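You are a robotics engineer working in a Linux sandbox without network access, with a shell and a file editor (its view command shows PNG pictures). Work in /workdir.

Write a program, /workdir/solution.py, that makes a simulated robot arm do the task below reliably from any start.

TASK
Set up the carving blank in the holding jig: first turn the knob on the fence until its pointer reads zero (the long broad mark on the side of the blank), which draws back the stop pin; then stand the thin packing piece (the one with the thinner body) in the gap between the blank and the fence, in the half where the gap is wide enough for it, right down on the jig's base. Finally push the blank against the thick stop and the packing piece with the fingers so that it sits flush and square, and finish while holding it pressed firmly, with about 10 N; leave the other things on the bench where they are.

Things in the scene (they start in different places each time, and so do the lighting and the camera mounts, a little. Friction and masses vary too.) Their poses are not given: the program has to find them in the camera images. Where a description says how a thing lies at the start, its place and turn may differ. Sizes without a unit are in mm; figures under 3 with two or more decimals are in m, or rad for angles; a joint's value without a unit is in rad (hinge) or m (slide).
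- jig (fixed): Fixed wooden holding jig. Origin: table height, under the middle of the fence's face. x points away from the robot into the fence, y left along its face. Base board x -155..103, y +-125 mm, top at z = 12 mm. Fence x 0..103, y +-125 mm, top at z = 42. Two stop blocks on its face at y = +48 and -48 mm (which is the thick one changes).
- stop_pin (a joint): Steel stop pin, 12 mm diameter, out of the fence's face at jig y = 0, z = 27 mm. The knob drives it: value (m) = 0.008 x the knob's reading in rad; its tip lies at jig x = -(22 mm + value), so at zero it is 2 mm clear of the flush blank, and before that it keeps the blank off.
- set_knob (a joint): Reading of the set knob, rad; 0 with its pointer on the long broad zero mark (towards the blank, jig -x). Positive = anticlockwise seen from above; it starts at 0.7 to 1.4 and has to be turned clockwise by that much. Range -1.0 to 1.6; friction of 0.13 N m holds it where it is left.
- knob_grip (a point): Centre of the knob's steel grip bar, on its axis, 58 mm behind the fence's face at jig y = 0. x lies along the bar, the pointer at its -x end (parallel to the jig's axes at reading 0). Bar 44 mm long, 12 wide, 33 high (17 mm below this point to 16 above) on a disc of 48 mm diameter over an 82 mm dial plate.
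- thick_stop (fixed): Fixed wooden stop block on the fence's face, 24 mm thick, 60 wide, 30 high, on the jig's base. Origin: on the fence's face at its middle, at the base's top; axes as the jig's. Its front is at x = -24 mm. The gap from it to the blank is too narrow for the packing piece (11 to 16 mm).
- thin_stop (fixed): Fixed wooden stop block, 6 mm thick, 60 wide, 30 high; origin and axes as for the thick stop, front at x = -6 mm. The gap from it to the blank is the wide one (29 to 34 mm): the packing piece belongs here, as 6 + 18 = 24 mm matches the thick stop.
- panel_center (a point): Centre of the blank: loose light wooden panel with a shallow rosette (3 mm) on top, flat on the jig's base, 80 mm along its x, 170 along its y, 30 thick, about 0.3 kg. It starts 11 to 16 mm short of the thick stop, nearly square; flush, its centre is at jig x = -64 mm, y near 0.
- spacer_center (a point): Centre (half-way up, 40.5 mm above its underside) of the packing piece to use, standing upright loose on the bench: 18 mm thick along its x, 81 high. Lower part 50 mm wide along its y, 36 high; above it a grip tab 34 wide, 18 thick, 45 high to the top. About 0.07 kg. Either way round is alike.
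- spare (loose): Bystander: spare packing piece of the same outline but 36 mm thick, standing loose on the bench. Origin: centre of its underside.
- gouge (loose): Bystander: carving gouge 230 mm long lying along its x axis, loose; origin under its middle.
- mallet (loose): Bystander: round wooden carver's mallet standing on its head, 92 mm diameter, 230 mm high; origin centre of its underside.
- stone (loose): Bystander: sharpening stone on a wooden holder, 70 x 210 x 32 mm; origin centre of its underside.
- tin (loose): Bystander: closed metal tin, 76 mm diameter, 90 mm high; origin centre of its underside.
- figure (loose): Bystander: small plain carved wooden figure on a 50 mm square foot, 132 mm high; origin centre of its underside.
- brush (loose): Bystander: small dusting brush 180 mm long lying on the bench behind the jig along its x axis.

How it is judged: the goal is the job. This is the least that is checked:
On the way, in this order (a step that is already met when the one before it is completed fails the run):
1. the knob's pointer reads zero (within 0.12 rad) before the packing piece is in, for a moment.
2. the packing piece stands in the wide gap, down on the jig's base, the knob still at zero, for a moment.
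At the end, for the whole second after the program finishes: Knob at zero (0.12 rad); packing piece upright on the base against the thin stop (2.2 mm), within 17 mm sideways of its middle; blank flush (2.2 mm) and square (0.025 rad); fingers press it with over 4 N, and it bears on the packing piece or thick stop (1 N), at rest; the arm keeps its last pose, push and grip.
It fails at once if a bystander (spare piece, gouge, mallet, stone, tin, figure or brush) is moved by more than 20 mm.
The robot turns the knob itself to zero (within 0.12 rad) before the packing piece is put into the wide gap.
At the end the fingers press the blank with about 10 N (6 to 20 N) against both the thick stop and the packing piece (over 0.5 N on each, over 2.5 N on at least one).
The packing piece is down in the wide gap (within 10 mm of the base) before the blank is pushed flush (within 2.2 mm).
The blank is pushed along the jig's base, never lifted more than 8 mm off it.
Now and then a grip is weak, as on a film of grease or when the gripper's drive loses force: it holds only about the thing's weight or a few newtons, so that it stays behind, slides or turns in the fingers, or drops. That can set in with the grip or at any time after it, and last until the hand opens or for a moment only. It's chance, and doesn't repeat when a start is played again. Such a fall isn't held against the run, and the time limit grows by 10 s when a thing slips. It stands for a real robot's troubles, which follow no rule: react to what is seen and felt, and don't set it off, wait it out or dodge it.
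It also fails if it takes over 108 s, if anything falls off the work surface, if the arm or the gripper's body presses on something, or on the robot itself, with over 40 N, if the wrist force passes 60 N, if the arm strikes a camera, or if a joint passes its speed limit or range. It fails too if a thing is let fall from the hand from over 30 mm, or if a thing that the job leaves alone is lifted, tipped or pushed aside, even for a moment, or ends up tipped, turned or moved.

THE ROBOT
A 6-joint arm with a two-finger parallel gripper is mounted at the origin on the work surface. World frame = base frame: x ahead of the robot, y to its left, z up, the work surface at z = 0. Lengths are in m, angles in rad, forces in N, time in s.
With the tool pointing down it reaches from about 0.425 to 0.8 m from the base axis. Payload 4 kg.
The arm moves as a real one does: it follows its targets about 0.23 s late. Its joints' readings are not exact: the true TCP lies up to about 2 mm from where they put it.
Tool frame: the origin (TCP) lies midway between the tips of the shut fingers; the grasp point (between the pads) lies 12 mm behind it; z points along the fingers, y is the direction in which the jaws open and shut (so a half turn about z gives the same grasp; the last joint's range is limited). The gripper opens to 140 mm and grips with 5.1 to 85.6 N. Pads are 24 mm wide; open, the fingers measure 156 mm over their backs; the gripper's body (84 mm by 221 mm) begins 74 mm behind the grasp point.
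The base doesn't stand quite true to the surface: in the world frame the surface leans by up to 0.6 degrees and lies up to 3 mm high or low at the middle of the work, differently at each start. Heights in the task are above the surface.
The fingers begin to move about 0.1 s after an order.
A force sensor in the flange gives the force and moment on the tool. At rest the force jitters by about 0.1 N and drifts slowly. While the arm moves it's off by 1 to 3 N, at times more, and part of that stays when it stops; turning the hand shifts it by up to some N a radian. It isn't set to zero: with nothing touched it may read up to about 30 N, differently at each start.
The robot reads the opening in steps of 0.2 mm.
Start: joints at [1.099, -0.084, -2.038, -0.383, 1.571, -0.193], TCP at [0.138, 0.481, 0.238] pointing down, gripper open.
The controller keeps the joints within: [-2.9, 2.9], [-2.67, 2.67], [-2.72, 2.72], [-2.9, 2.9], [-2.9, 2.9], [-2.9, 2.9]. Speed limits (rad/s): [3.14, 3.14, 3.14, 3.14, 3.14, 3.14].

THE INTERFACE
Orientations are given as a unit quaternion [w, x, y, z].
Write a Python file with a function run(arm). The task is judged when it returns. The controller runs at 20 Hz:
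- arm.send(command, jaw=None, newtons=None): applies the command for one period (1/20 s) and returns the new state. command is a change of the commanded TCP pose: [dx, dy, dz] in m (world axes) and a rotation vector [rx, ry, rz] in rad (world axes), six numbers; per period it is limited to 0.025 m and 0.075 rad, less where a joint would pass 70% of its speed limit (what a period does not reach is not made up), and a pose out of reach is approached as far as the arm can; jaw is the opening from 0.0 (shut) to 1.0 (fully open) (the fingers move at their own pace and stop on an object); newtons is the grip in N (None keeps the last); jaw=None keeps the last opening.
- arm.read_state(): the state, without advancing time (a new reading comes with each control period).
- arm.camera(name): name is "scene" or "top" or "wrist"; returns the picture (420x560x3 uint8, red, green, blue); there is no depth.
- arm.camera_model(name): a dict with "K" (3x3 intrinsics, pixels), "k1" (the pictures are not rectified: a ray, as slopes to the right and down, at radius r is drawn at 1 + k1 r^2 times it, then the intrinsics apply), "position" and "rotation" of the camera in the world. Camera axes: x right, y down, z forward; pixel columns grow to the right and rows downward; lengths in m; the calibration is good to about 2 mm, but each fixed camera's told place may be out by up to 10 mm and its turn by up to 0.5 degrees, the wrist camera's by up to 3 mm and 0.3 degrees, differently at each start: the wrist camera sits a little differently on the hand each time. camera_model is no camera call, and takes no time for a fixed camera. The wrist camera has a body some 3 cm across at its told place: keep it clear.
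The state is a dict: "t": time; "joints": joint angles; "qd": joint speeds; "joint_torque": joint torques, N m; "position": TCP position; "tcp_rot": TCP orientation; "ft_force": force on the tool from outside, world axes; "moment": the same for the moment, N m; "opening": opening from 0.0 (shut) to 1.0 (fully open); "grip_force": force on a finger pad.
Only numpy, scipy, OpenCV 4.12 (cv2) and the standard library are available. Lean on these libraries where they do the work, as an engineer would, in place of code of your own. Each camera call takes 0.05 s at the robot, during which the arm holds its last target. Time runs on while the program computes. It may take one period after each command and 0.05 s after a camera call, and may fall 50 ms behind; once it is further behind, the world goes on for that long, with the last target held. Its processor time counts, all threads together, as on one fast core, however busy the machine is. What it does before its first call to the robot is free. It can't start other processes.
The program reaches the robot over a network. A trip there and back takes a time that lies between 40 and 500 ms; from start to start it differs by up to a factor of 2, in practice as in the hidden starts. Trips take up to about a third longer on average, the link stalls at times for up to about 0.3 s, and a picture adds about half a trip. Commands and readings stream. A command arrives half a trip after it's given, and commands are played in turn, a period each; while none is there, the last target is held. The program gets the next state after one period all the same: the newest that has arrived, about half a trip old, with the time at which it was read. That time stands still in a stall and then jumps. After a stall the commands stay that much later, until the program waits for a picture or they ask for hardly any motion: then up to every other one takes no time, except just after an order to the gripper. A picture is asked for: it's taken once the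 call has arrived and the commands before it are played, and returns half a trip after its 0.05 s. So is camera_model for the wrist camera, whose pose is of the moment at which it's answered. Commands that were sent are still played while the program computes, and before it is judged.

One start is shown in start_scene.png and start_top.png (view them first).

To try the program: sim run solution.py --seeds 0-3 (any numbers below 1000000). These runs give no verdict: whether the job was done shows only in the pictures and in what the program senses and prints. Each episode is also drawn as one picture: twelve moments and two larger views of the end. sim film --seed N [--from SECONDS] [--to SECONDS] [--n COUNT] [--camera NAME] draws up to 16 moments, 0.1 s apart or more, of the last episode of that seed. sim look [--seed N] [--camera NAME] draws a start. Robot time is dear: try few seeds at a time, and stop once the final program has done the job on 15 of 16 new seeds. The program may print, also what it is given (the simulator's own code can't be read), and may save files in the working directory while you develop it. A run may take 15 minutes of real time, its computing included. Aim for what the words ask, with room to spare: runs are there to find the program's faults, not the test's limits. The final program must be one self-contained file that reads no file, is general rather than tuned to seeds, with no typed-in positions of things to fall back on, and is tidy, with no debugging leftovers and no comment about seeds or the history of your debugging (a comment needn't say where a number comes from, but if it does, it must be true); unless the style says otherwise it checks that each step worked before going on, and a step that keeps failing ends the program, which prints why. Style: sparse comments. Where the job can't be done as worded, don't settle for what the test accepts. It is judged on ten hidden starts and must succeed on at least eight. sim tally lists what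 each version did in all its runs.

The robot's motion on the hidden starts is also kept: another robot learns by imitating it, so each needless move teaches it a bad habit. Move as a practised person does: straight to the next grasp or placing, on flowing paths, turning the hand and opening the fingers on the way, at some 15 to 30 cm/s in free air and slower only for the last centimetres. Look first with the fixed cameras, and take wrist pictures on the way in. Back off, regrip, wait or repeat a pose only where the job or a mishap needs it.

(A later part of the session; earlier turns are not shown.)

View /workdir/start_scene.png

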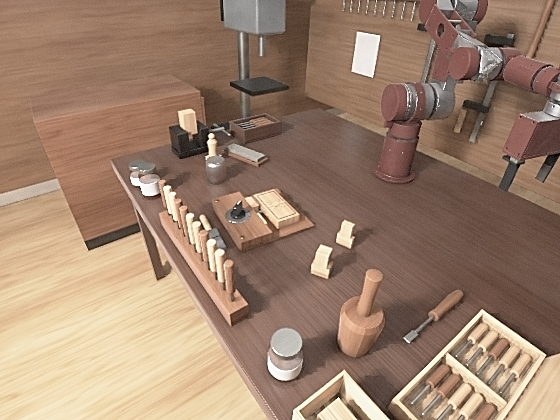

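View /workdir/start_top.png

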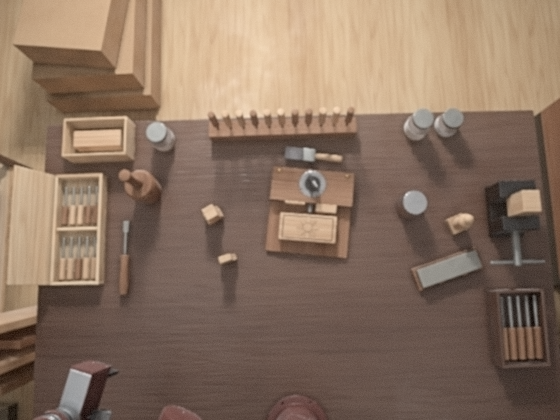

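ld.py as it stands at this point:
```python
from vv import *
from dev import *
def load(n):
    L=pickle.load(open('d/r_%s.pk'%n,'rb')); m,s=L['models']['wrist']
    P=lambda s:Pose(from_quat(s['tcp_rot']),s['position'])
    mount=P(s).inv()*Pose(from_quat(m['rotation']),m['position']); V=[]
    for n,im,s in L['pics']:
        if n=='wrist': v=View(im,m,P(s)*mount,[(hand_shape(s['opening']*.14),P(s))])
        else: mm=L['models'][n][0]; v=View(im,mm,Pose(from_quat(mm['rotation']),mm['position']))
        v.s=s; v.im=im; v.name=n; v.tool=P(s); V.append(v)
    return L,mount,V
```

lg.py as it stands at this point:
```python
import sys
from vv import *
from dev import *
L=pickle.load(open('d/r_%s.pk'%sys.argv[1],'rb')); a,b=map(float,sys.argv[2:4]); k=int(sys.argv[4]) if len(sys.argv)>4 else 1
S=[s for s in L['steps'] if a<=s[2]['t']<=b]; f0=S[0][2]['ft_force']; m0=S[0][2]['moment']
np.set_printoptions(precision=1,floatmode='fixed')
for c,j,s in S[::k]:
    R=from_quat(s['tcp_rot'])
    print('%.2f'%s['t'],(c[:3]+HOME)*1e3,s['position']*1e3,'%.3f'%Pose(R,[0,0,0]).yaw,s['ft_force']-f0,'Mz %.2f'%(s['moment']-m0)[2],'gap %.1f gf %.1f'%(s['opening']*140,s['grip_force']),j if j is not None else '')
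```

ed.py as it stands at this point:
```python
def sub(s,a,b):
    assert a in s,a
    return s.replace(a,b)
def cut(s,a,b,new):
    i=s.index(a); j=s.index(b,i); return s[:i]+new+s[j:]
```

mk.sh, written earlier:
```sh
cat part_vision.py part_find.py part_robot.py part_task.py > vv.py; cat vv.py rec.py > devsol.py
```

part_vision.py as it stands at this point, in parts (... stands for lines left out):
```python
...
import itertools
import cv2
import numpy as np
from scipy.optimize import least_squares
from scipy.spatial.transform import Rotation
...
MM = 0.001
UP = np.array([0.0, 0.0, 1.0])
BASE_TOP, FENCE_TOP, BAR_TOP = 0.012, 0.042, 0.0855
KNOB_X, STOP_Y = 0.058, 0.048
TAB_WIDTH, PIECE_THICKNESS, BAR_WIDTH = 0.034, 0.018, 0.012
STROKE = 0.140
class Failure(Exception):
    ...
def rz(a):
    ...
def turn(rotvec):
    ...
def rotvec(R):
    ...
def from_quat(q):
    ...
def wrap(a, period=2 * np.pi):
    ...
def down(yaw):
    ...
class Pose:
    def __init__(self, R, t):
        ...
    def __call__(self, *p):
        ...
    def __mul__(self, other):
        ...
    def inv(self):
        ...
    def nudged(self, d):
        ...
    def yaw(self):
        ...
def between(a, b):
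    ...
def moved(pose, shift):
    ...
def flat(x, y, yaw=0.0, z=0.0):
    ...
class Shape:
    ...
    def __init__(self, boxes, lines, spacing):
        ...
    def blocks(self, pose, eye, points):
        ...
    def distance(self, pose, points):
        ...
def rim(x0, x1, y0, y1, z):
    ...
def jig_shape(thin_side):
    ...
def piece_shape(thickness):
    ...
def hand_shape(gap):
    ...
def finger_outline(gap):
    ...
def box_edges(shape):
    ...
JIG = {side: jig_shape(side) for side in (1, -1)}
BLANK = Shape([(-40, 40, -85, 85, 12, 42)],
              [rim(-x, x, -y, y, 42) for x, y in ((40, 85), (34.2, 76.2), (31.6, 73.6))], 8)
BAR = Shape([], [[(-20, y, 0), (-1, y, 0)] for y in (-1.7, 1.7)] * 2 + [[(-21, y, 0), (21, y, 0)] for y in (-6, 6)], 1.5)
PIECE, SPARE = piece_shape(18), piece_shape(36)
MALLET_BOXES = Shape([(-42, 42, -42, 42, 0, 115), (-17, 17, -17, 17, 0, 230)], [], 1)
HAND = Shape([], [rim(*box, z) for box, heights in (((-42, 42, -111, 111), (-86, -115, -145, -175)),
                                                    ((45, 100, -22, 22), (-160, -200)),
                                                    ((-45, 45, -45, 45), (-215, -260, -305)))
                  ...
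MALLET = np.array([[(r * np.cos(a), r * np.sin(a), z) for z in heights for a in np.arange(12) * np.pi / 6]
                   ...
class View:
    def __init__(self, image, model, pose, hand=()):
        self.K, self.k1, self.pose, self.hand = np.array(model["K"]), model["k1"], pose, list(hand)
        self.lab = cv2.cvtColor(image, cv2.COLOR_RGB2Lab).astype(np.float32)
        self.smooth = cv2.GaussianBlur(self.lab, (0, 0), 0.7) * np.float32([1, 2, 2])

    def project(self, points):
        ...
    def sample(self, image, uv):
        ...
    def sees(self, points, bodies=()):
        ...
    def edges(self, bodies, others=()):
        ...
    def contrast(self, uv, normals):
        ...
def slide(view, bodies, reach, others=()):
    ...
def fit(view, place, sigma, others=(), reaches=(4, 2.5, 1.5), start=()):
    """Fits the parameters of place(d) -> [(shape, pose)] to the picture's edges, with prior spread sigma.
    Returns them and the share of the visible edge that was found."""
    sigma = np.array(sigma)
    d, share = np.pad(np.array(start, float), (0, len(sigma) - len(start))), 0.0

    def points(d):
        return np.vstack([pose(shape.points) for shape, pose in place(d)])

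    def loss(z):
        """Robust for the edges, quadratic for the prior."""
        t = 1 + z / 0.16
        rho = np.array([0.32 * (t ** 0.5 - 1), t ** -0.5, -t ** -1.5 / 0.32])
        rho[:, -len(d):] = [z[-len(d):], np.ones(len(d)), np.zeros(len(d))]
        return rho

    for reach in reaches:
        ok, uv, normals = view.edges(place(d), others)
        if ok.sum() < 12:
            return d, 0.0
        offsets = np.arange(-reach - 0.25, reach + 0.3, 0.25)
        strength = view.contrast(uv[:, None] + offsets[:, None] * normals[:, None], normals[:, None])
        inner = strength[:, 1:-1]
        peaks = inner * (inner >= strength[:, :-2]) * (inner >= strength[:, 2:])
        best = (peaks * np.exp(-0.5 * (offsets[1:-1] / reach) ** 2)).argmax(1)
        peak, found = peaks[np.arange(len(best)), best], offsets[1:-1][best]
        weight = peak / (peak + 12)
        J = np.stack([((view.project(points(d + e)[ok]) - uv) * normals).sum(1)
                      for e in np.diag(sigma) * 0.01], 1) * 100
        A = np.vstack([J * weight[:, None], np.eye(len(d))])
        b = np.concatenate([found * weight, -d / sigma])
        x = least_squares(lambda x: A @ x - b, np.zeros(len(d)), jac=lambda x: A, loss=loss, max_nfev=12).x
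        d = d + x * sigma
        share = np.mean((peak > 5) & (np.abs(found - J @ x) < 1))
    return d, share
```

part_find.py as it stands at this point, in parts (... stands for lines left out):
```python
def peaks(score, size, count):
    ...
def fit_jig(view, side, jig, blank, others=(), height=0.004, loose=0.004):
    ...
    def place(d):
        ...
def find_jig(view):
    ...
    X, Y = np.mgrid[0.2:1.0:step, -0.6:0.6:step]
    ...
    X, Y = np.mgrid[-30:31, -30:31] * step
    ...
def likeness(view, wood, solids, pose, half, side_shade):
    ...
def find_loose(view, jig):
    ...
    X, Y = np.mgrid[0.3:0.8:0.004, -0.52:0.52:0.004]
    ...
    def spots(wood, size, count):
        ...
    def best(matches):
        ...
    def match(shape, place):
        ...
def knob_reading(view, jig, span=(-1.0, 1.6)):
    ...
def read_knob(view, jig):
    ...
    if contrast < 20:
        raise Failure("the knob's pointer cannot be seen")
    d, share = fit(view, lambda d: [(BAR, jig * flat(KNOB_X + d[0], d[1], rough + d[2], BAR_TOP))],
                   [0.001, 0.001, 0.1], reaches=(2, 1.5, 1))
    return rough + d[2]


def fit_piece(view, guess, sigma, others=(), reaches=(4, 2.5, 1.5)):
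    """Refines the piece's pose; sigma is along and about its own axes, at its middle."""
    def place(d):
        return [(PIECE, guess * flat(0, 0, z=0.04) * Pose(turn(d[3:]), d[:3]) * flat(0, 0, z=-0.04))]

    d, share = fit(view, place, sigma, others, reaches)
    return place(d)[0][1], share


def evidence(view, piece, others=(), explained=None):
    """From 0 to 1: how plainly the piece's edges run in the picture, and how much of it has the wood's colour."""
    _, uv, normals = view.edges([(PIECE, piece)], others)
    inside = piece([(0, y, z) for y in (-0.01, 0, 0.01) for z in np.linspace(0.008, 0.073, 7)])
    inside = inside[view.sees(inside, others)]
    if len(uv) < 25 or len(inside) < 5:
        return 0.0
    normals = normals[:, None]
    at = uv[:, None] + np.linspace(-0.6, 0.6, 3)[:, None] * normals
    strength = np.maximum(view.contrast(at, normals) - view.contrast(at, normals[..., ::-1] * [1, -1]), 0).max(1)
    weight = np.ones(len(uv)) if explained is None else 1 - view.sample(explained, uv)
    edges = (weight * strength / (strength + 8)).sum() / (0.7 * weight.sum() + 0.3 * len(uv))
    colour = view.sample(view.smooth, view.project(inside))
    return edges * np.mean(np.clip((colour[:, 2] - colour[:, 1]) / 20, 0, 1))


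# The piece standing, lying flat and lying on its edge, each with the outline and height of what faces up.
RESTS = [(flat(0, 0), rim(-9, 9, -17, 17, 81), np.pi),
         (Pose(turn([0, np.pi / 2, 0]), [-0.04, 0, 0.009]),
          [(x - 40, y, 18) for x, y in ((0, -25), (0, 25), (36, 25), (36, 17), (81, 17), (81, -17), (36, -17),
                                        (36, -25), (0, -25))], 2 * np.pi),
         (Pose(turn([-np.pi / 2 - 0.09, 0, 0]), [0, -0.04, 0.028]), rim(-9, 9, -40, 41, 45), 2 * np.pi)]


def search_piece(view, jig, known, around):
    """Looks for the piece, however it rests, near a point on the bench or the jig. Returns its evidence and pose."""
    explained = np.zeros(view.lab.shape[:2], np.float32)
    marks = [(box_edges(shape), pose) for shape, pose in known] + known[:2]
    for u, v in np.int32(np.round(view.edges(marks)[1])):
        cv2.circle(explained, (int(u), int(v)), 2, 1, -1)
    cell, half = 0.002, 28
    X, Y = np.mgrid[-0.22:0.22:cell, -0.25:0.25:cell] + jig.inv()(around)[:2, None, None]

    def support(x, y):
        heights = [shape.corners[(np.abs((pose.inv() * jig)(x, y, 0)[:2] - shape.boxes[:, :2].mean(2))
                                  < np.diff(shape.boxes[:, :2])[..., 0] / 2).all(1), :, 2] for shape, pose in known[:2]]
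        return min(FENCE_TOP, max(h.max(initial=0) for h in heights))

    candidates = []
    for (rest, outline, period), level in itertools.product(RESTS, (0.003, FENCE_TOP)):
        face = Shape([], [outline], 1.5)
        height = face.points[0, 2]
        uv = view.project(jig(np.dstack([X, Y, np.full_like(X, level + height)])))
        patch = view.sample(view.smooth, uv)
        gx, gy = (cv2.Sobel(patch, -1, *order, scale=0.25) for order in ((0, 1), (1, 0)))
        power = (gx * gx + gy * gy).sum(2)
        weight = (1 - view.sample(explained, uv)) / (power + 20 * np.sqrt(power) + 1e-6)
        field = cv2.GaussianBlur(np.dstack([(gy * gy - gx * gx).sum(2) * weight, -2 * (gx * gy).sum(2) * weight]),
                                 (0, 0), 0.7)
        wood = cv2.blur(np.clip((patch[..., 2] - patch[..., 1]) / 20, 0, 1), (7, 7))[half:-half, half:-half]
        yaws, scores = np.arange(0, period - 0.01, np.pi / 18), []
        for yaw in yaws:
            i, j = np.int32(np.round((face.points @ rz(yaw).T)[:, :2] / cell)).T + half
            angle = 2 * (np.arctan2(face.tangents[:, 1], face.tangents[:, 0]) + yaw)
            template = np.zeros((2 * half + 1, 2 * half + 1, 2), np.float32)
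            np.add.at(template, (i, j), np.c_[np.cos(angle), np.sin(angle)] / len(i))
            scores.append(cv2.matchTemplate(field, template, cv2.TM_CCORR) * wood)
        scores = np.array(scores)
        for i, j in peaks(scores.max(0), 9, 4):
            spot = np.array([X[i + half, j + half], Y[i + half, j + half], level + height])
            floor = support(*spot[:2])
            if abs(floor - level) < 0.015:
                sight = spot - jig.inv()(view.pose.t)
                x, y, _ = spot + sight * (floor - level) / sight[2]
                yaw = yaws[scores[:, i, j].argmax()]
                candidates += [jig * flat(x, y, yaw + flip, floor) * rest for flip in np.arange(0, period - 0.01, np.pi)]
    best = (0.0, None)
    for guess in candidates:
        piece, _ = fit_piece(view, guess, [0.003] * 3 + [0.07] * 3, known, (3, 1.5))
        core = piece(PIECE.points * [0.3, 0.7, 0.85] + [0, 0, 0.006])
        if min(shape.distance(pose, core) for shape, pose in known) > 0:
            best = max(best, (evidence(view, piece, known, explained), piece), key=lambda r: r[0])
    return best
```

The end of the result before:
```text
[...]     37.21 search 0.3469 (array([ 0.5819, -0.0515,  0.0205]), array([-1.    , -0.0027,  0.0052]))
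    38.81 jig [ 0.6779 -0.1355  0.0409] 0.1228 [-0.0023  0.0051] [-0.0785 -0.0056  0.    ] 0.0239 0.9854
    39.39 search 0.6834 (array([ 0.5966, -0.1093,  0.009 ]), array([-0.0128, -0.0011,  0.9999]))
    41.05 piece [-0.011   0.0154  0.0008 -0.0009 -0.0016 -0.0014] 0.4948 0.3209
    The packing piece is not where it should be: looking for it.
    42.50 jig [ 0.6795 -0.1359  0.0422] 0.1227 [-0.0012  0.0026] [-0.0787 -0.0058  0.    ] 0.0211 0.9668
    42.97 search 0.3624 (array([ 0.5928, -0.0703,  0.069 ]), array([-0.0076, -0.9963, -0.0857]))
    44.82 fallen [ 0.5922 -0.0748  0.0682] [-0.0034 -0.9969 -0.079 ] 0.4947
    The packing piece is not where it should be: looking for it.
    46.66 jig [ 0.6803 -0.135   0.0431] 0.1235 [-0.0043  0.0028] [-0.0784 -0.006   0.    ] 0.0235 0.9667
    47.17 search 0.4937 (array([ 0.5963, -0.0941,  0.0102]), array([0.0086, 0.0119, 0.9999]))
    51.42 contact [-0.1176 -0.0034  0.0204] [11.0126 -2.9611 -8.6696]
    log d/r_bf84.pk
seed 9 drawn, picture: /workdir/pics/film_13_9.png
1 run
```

```bash
cd /workdir; python3 -c "
from ld import *
L,m,V=load('86df'); sheet([cv2.putText(v.im[...,::-1].copy(),'%d %.1f'%(i+5,v.s['t']),(5,20),0,.6,(0,255,0),2) for i,v in enumerate(V[5:])],3)
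L,m,V=load('bf84'); sheet([cv2.putText(v.im[...,::-1].copy(),'%d %.1f'%(i+5,v.s['t']),(5,20),0,.6,(0,255,0),2) for i,v in enumerate(V[5:11])],3,'m2.png')"; python3 lg.py 86df 46.9 54 4
```

View /workdir/m.png

View /workdir/m2.png

```text
47.04 [481.2  42.3 127.8] [487.0  43.2 134.8] 0.149 [0.0 0.0 0.0] Mz 0.00 gap 70.0 gf 0.0 0.39999999999999997
47.25 [490.4  44.0 105.5] [486.6  43.2 134.5] 0.149 [ 0.2 -0.0 -0.3] Mz -0.00 gap 70.0 gf 0.0 
47.44 [499.3  45.7  83.8] [488.7  43.7 131.3] 0.149 [-0.7 -0.5  1.0] Mz -0.00 gap 56.6 gf 0.0 
47.65 [499.2  45.7  84.1] [496.8  44.6 111.0] 0.143 [ 0.4 -0.4  0.4] Mz 0.00 gap 56.0 gf 0.0 
47.85 [499.0  45.6  73.8] [503.0  45.6  92.2] 0.138 [ 0.5 -0.5 -0.9] Mz 0.00 gap 56.0 gf 0.0 
48.04 [499.0  45.6  55.1] [505.0  46.3  90.3] 0.138 [-0.6 -0.5  0.5] Mz 0.01 gap 56.0 gf 0.0 
48.24 [499.0  45.6  56.3] [505.4  46.5  79.3] 0.138 [-0.2 -0.3  0.4] Mz 0.00 gap 56.0 gf 0.0 
48.44 [499.0  45.6  56.6] [504.5  46.6  64.3] 0.138 [-0.0 -0.7 -0.2] Mz -0.00 gap 56.0 gf 0.0 
48.64 [499.0  45.6  56.6] [504.9  46.6  63.0] 0.138 [-0.1 -0.8  0.0] Mz -0.01 gap 56.0 gf 0.0 
48.84 [499.0  45.6  56.6] [504.9  46.6  62.9] 0.138 [-0.7 -0.6  0.2] Mz 0.01 gap 56.0 gf 0.0 
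49.05 [499.0  45.6  56.6] [504.8  46.7  62.7] 0.138 [-0.4 -0.5 -0.0] Mz 0.01 gap 56.0 gf 0.0 
49.24 [499.0  45.6  54.5] [504.8  46.7  62.6] 0.138 [-0.6 -0.6 -0.1] Mz -0.01 gap 56.0 gf 0.0 
49.44 [499.0  45.6  53.0] [504.7  46.7  62.1] 0.138 [-0.2  0.1 -0.0] Mz 0.00 gap 56.0 gf 0.0 
49.64 [499.0  45.6  51.4] [504.3  46.8  60.3] 0.138 [-0.1 -0.3  0.2] Mz 0.01 gap 56.0 gf 0.0 
49.85 [499.0  45.6  49.8] [504.5  46.7  58.8] 0.138 [-0.4 -0.3  0.1] Mz -0.00 gap 56.0 gf 0.0 
50.04 [499.0  45.6  48.3] [504.6  46.7  57.3] 0.138 [-0.3 -0.6  0.1] Mz -0.00 gap 56.0 gf 0.0 
50.24 [499.0  45.6  47.2] [504.6  46.7  55.8] 0.138 [-0.4 -0.4  0.0] Mz 0.00 gap 56.0 gf 0.0 
50.44 [499.0  45.6  47.6] [504.6  46.7  54.3] 0.138 [-0.3 -0.6  0.4] Mz -0.00 gap 56.0 gf 0.0 
50.64 [499.0  45.6  47.6] [504.5  46.7  53.4] 0.138 [-0.1 -0.5  0.6] Mz 0.00 gap 56.0 gf 0.0 
50.84 [499.0  45.6  47.6] [504.6  46.7  53.5] 0.138 [-0.1 -0.2  0.5] Mz -0.01 gap 56.0 gf 0.0 
51.02 [499.0  45.6  47.6] [504.6  46.7  53.5] 0.138 [-0.1 -0.3  0.6] Mz 0.01 gap 56.0 gf 0.0 
51.23 [499.0  45.6  47.6] [504.6  46.7  53.5] 0.138 [-0.3 -0.7  0.2] Mz -0.01 gap 56.0 gf 0.0 
51.44 [499.0  45.6  47.6] [504.6  46.7  53.5] 0.138 [-0.5 -0.5  0.0] Mz 0.00 gap 56.0 gf 0.0 
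51.64 [499.0  45.6  47.6] [504.6  46.7  53.5] 0.138 [-0.4 -0.3  0.4] Mz -0.00 gap 56.0 gf 0.0 
51.84 [499.0  45.6  47.6] [504.6  46.7  53.5] 0.138 [-0.4 -0.2  0.4] Mz -0.00 gap 56.0 gf 0.0 
52.05 [499.0  45.6  47.6] [504.6  46.7  53.5] 0.138 [-0.3 -0.4  0.6] Mz -0.01 gap 40.7 gf 0.0 
52.23 [499.0  45.6  47.6] [504.6  46.7  53.5] 0.138 [-0.3 -0.0  0.3] Mz 0.00 gap 4.1 gf 0.0 
52.44 [499.0  45.6  49.1] [504.6  46.7  53.5] 0.138 [-0.1 -0.4  0.2] Mz -0.00 gap 0.5 gf 0.0 
52.64 [499.0  45.6  90.9] [504.6  46.7  53.5] 0.138 [-0.0 -0.4  0.2] Mz 0.01 gap 0.5 gf 0.0 
52.84 [498.6  45.6 132.8] [503.8  46.7  57.7] 0.137 [-0.3  0.4 -2.0] Mz -0.01 gap 35.4 gf 0.0 
53.03 [493.6  46.0 149.6] [505.4  46.6  90.6] 0.138 [0.3 0.4 0.4] Mz 0.00 gap 77.8 gf 0.0 
53.24 [486.2  46.6 174.4] [504.5  46.4 129.4] 0.137 [-0.6 -0.5  0.0] Mz -0.00 gap 108.9 gf 0.0 
53.44 [484.0  46.7 182.0] [500.3  46.7 149.2] 0.132 [ 0.4 -0.3  0.9] Mz -0.01 gap 110.0 gf 0.0 
53.64 [484.6  46.7 180.0] [495.9  47.3 171.4] 0.127 [-0.3  0.3  1.8] Mz -0.01 gap 110.0 gf 0.0 
53.85 [484.6  46.7 180.0] [490.8  47.7 182.0] 0.125 [ 0.2 -0.5  1.5] Mz -0.01 gap 110.0 gf 0.0
```

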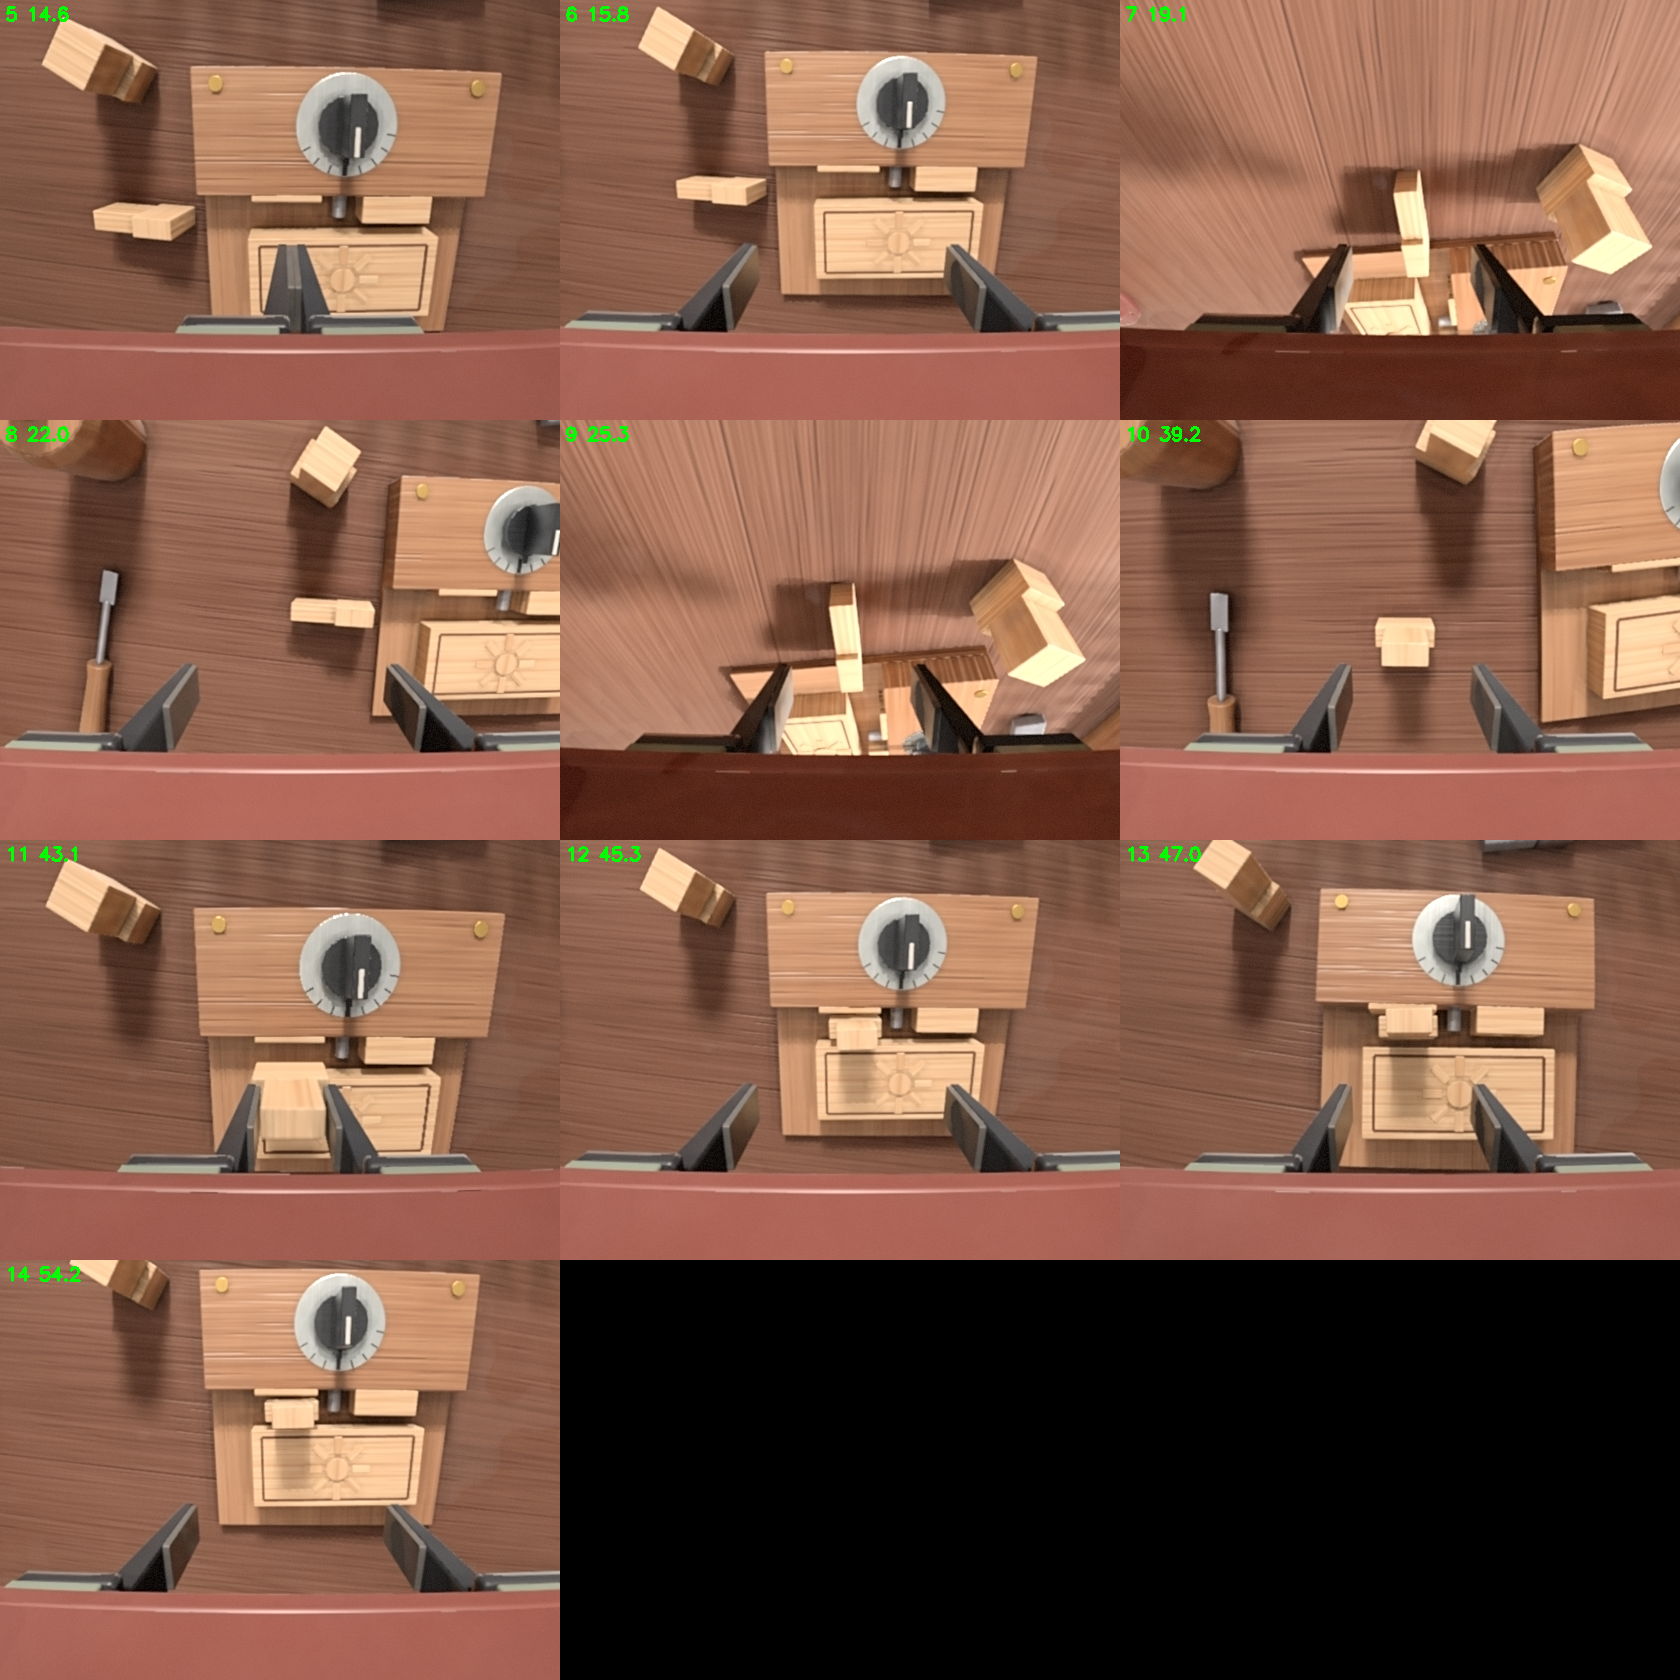

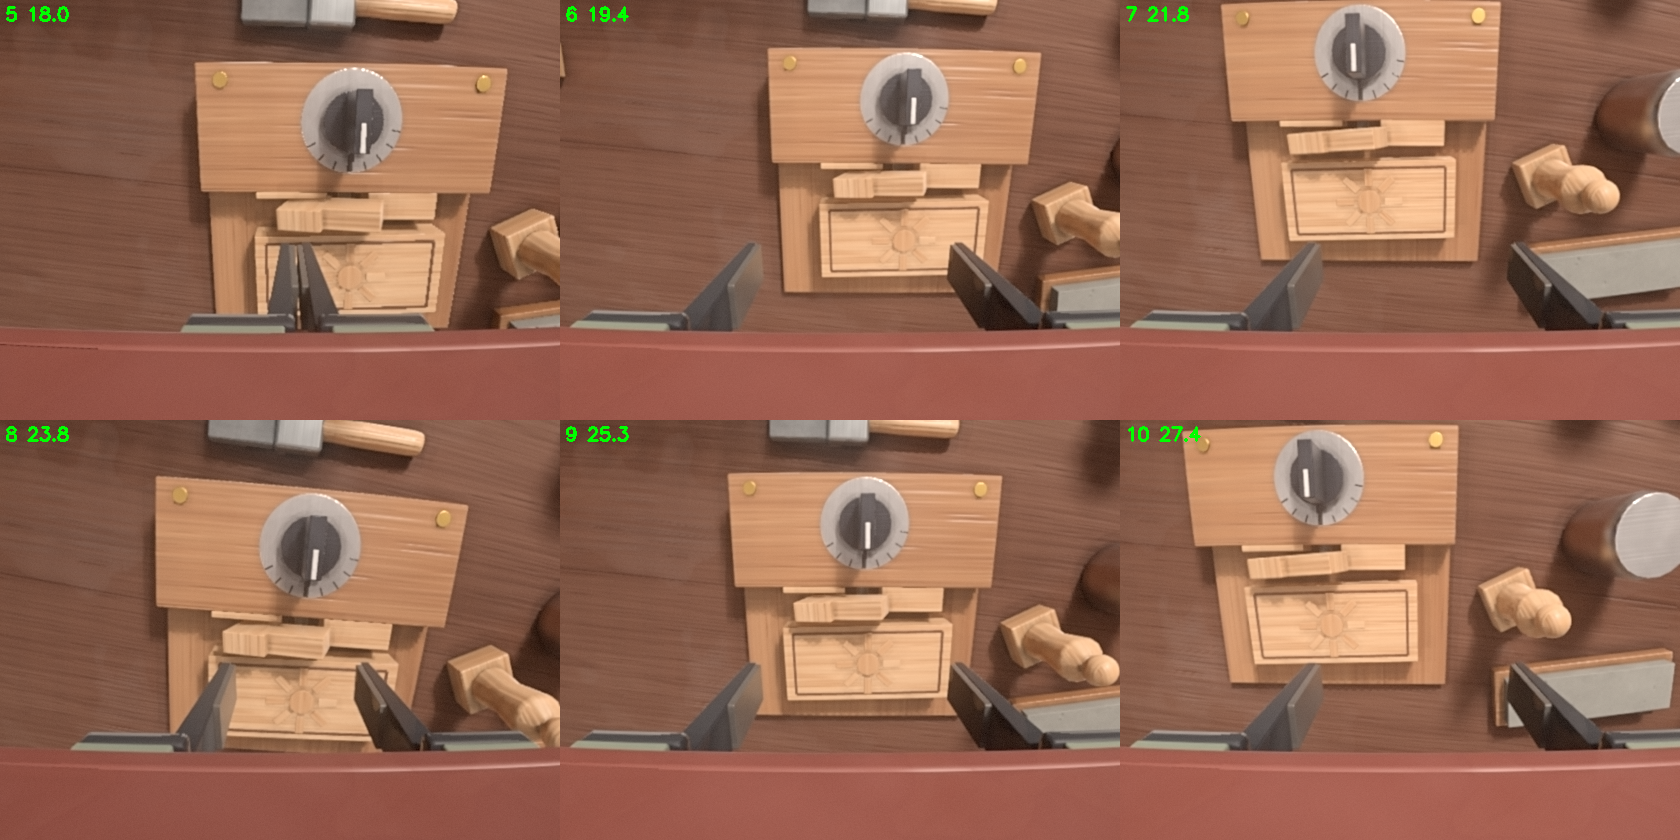

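```bash
cd /workdir; python3 -c "
from ld import *
for n in ('86df','bf84'):
  L,m,V=load(n)
  for c,j,s in L['steps']:
    if np.abs(s['qd']).max()>1.4: print(n,round(s['t'],2),s['position'],s['qd'].round(1),s['joints'].round(2))
" | awk 'NR%2'
python3 - <<'E'
from ed import *
s=open('part_vision.py').read()
s=cut(s,"def slide","    def loss",'''def slide(view, bodies, reach, others=(), yaw=0.0):
    """The level shift that lays the bodies' edges best on the picture's, and its score.
    reach is one distance, or two along axes turned by yaw."""
    ok, uv, normals = view.edges(bodies, others)
    if ok.sum() < 12:
        return np.zeros(3), 0.0
    points = np.vstack([pose(shape.points) for shape, pose in bodies])[ok]
    axes = rz(yaw).T[:2]
    rates = np.stack([view.project(points + axis * MM) - uv for axis in axes], 1) / MM
    pixels = np.abs(rates).max((1, 2)).mean()
    shifts = np.array(list(itertools.product(*(np.linspace(-r, r, 2 * int(r * pixels / 1.5) + 3)
                                               for r in np.broadcast_to(reach, 2)))))
    strength = view.contrast(uv[:, None] + shifts @ rates, normals[:, None])
    score = (strength / (strength + 12)).mean(0)
    return shifts[score.argmax()] @ axes, score.max()


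def fit(views, place, sigma, others=(), reaches=(4, 2.5, 1.5), start=()):
    """Fits the parameters d of place(d) -> [(shape, pose)] to the pictures' edges, with prior spread sigma.
    Returns them and the share of the visible edge that was found."""
    sigma = np.array(sigma)
    d, share = np.pad(np.array(start, float), (0, len(sigma) - len(start))), 0.0

    def points(d):
        return np.vstack([pose(shape.points) for shape, pose in place(d)])

    def measure(view, reach, varied):
        ok, uv, normals = view.edges(place(d), others)
        if ok.sum() < 12:
            return np.zeros((0, len(d) + 2))
        offsets = np.arange(-reach - 0.25, reach + 0.3, 0.25)
        strength = view.contrast(uv[:, None] + offsets[:, None] * normals[:, None], normals[:, None])
        inner = strength[:, 1:-1]
        ridges = inner * (inner >= strength[:, :-2]) * (inner >= strength[:, 2:])
        best = (ridges * np.exp(-0.5 * (offsets[1:-1] / reach) ** 2)).argmax(1)
        rates = ((view.project(varied[:, ok]) - uv) * normals).sum(2).T * 100
        return np.c_[ridges[np.arange(len(best)), best], offsets[1:-1][best], rates]

''')
s=cut(s,"        ok, uv, normals = view.edges(place(d), others)\n        if ok.sum() < 12:\n            return d, 0.0","        A = np.vstack",'''        varied = np.array([points(d + e) for e in np.diag(sigma) * 0.01])
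        rows = np.vstack([measure(view, reach, varied) for view in views])
        if not len(rows):
            return d, 0.0
        peak, found, J = rows[:, 0], rows[:, 1], rows[:, 2:]
        weight = peak / (peak + 12)
''')
open('part_vision.py','w').write(s)

s=open('part_find.py').read()
s=s.replace("fit(view, ","fit([view], ")
s=sub(s,"def fit_piece(view,","def fit_piece(views,"); s=sub(s,"fit([view], place, sigma, others, reaches)","fit(views, place, sigma, others, reaches)")
s=cut(s,"def evidence","# The piece standing",'''def evidence(views, piece, others=()):
    """From 0 to 1: how plainly the piece's edges run in the pictures, and how much of it has the wood's colour."""
    scores = []
    for view in views:
        _, uv, normals = view.edges([(PIECE, piece)], others)
        inside = piece([(0, y, z) for y in (-0.01, 0, 0.01) for z in np.linspace(0.008, 0.073, 7)])
        inside = inside[view.sees(inside, others)]
        if len(uv) < 30 or len(inside) < 5:
            continue
        normals = normals[:, None]
        at = uv[:, None] + np.linspace(-0.6, 0.6, 3)[:, None] * normals
        strength = np.maximum(view.contrast(at, normals) - view.contrast(at, normals[..., ::-1] * [1, -1]), 0).max(1)
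        weight = 1 - view.sample(view.explained, uv)
        edges = (weight * strength / (strength + 8)).sum() / (0.7 * weight.sum() + 0.3 * len(uv))
        colour = view.sample(view.smooth, view.project(inside))
        scores.append(edges * np.mean(np.clip((colour[:, 2] - colour[:, 1]) / 20, 0, 1)))
    if len(scores) < min(2, len(views)):
        return 0.0
    return (np.mean(scores) + min(scores)) / 2


''')
i=s.index("def search_piece")
s=s[:i]+'''def resting_guesses(view, jig, known, around):
    """Poses in which the piece may rest on a level surface near a point, from the outline of its upper face."""
    cell, half = 0.002, 28
    X, Y = np.mgrid[-0.2:0.2:cell, -0.26:0.26:cell] + jig.inv()(around)[:2, None, None]

    def support(x, y):
        for height in (FENCE_TOP, BASE_TOP):
            if min(shape.distance(pose, jig([(x, y, height - MM)])) for shape, pose in known[:2]) == 0:
                return height
        return 0.0

    for (rest, outline, period), level in itertools.product(RESTS, (0.003, FENCE_TOP)):
        face = Shape([], [outline], 1.5)
        height = level + face.points[0, 2]
        uv = view.project(jig(np.dstack([X, Y, np.full_like(X, height)])))
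        patch = view.sample(view.smooth, uv)
        gx, gy = (cv2.Sobel(patch, -1, *order, scale=0.25) for order in ((0, 1), (1, 0)))
        power = (gx * gx + gy * gy).sum(2)
        weight = (1 - view.sample(view.explained, uv)) / (power + 20 * np.sqrt(power) + 1e-6)
        field = np.dstack([(gy * gy - gx * gx).sum(2) * weight, -2 * (gx * gy).sum(2) * weight])
        field = cv2.GaussianBlur(field, (0, 0), 0.7)
        wood = cv2.blur(np.clip((patch[..., 2] - patch[..., 1]) / 20, 0, 1), (7, 7))[half:-half, half:-half]
        yaws, scores = np.arange(0, period - 0.01, np.pi / 18), []
        for yaw in yaws:
            i, j = np.int32(np.round((face.points @ rz(yaw).T)[:, :2] / cell)).T + half
            angle = 2 * (np.arctan2(face.tangents[:, 1], face.tangents[:, 0]) + yaw)
            template = np.zeros((2 * half + 1, 2 * half + 1, 2), np.float32)
            np.add.at(template, (i, j), np.c_[np.cos(angle), np.sin(angle)] / len(i))
            scores.append(cv2.matchTemplate(field, template, cv2.TM_CCORR) * wood)
        scores = np.array(scores)
        for i, j in peaks(scores.max(0), 9, 3):
            spot = np.array([X[i + half, j + half], Y[i + half, j + half], height])
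            floor = support(*spot[:2])
            if abs(floor - level) < 0.015:
                sight = spot - jig.inv()(view.pose.t)
                x, y, _ = spot + sight * (floor - level) / sight[2]
                for flip in np.arange(0, period - 0.01, np.pi):
                    yield jig * flat(x, y, yaws[scores[:, i, j].argmax()] + flip, floor) * rest


def channel_guesses(view, jig, known):
    """Poses in which the piece may stand or lean in the channel between the blank and the fence."""
    for roll, lift, y in itertools.product(np.arange(-9, 10) * 0.19, (0, 0.012, 0.024), (-0.05, 0.05)):
        rolled = Pose(turn([roll, 0, 0]), [0, 0, 0]) * flat(0, 0, z=-0.04)
        guess = jig * flat(-0.021, y, 0, BASE_TOP + lift - rolled(PIECE.corners)[..., 2].min()) * rolled
        yield moved(guess, slide(view, [(PIECE, guess)], (0.007, 0.055), known[1:2], jig.yaw)[0])


def search_piece(views, jig, known, around):
    """Looks for the piece, however it rests, in wrist pictures from several places. Returns its evidence and pose."""
    marks = [(box_edges(shape), pose) for shape, pose in known] + known[:2]
    for view in views:
        for u, v in np.int32(np.round(view.edges(marks)[1])):
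            cv2.circle(view.explained, (int(u), int(v)), 2, 1, -1)

    def score(piece):
        core = piece(PIECE.points * [0.3, 0.7, 0.85] + [0, 0, 0.006])
        return evidence(views, piece, known) if min(shape.distance(pose, core) for shape, pose in known) > 0 else 0.0

    guesses = [guess for view in views[-2:] for guess in resting_guesses(view, jig, known, around)]
    guesses += sorted(channel_guesses(views[-1], jig, known), key=score)[-12:]
    for count, reaches in ((len(guesses), (4, 2.5)), (6, (3, 2, 1.5))):
        guesses = sorted((fit_piece(views, guess, [0.004] * 3 + [0.1] * 3, known, reaches)[0]
                          for guess in guesses[-count:]), key=score)
    return score(guesses[-1]), guesses[-1]
'''
open('part_find.py','w').write(s)
s=open('part_vision.py').read()
s=sub(s,"* np.float32([1, 2, 2])\n","* np.float32([1, 2, 2])\n        self.explained = np.zeros(image.shape[:2], np.float32)\n")
open('part_vision.py','w').write(s)
s=open('part_robot.py').read()
s=s.replace("fit(view, ","fit([view], ")
open('part_robot.py','w').write(s)
E
sh mk.sh; cat > a13.py <<'E'
from ld import *
import time,sys
def setup(n):
    L,m,V=load(n); N=[a for t,a in L['notes']]
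    d=[a for a in N if a[0]=='mount'][0][1]; top=[a for a in N if a[0]=='top'][0]; j=[a for a in N if a[0]=='jig'][0]
    for v in V:
        if v.name=='wrist': v.pose=v.tool*flat(*d).inv()*m
    jig=flat(*j[1][:2],j[2],j[1][2]-.042)*flat(-.058,0); bl=flat(*j[4][:2],j[5])
    side=top[2]; jig,bl,_=fit_jig(V[2],side,jig,bl)
    _,sp,_=find_loose(V[1],flat(*top[1][:2],j[2])); sp=moved(sp,jig.t-top[1])
    return V,jig,side,[(JIG[side],jig),(BLANK,jig*bl),(SPARE,sp)],bl
if __name__=='__main__':
  o=[]
  for n,pairs in (('86df',[(5,6),(6,8),(12,13),(12,14)]),('bf84',[(6,7),(9,10)])):
    V,jig,side,known,bl=setup(n)
    for p in pairs:
        vs=[V[k] for k in p]
        for v in vs: v.pose=jig*fit_jig(v,side,jig,bl)[0].inv()*v.pose
        t=time.time(); sc,P=search_piece(vs,jig,known,vs[0].tool.t); print(n,p,round(sc,3),jig.inv()(P.t),P.R[2],round(time.time()-t,1))
        o+=[draw(v,[(PIECE,P)],known,S=3,crop=200) for v in vs]
  sheet(o,4)
E
OMP_NUM_THREADS=1 python3 a13.py
```

View /workdir/m.png

```text
86df 36.73 [0.4964 0.2533 0.1262] [ 0.1  0.3 -0.3 -1.4 -0.3  1.3] [-0.15  0.46 -2.31 -1.02  2.63 -1.73]
86df 36.82 [0.4958 0.2533 0.1253] [ 0.1  0.3 -0.3 -1.5 -0.4  1.4] [-0.14  0.49 -2.34 -1.16  2.6  -1.6 ]
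86df 36.92 [0.4953 0.2534 0.1246] [ 0.1  0.3 -0.2 -1.4 -0.5  1.4] [-0.13  0.53 -2.37 -1.31  2.56 -1.46]
86df 46.27 [0.5121 0.0508 0.1648] [-0.1  0.1 -1.  -1.7  0.1 -0.2] [-0.1   0.08 -2.25 -0.86  1.59 -0.23]
86df 46.38 [0.5047 0.0475 0.1521] [-0.2  0.4 -1.  -1.9  0.2 -0.2] [-0.12  0.11 -2.36 -1.06  1.61 -0.25]
86df 46.48 [0.497  0.0449 0.1414] [-0.1  0.4 -0.7 -1.6  0.1 -0.1] [-0.13  0.14 -2.44 -1.23  1.63 -0.27]
86df 53.34 [0.5026 0.0464 0.1402] [ 0.1 -0.7  0.5  1.7 -0.2  0.1] [-0.14  0.16 -2.43 -1.24  1.65 -0.27]
86df 53.44 [0.5003 0.0467 0.1492] [ 0.1 -0.6  0.7  1.9 -0.2  0.1] [-0.13  0.1  -2.37 -1.06  1.63 -0.26]
86df 53.54 [0.4982 0.047  0.1602] [ 0.1 -0.4  0.8  1.8 -0.2  0.1] [-0.12  0.05 -2.29 -0.86  1.6  -0.24]
bf84 43.77 [ 0.5692 -0.1059  0.1742] [-0.1 -0.2 -1.1 -1.5  0.3 -0.1] [-0.37  0.24 -2.01 -0.77  1.62 -0.49]
bf84 43.88 [ 0.5615 -0.1021  0.1671] [-0.2  0.  -1.2 -1.9  0.4 -0.1] [-0.39  0.23 -2.12 -0.94  1.65 -0.5 ]
bf84 43.98 [ 0.5532 -0.0981  0.1603] [-0.2  0.2 -1.1 -2.1  0.4 -0.1] [-0.4   0.24 -2.24 -1.13  1.69 -0.51]
bf84 44.07 [ 0.5454 -0.0944  0.1541] [-0.2  0.5 -0.9 -2.1  0.4 -0.1] [-0.42  0.28 -2.33 -1.33  1.73 -0.51]
bf84 44.18 [ 0.5354 -0.0898  0.1465] [-0.2  0.7 -0.7 -1.9  0.4 -0. ] [-0.44  0.35 -2.43 -1.57  1.78 -0.52]
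bf84 45.58 [ 0.5168 -0.0821  0.142 ] [ 0.1 -0.8  0.3  1.5 -0.3  0. ] [-0.45  0.35 -2.5  -1.65  1.79 -0.52]
bf84 45.66 [ 0.5165 -0.0826  0.145 ] [ 0.2 -0.9  0.4  1.8 -0.4  0. ] [-0.44  0.29 -2.48 -1.53  1.77 -0.52]
bf84 45.77 [ 0.5156 -0.0833  0.1503] [ 0.2 -0.8  0.6  2.  -0.4  0.1] [-0.42  0.2  -2.42 -1.32  1.73 -0.52]
bf84 45.88 [ 0.5141 -0.0839  0.1568] [ 0.2 -0.5  0.7  1.9 -0.4  0.1] [-0.4   0.13 -2.35 -1.11  1.68 -0.51]
bf84 45.98 [ 0.5119 -0.0841  0.163 ] [ 0.2 -0.3  0.8  1.8 -0.4  0.1] [-0.38  0.09 -2.27 -0.92  1.64 -0.5 ]
86df (5, 6) 0.668 [-0.029   0.1394  0.0262] [ 0.0053 -0.9977 -0.0676] 8.1
86df (6, 8) 0.721 [-0.028   0.1408  0.0308] [ 0.0116 -0.9853 -0.1705] 6.9
86df (12, 13) 0.591 [-0.0196  0.0426  0.0127] [ 0.008  -0.0094  0.9999] 9.3
86df (12, 14) 0.563 [-0.0195  0.0426  0.0138] [ 0.0049 -0.0099  0.9999] 8.1
bf84 (6, 7) 0.445 [-0.0164  0.0005  0.0436] [-0.0346 -0.1669  0.9854] 7.5
bf84 (9, 10) 0.543 [-0.0208  0.0576  0.0372] [ 0.0017 -0.9573  0.2891] 7.8
```

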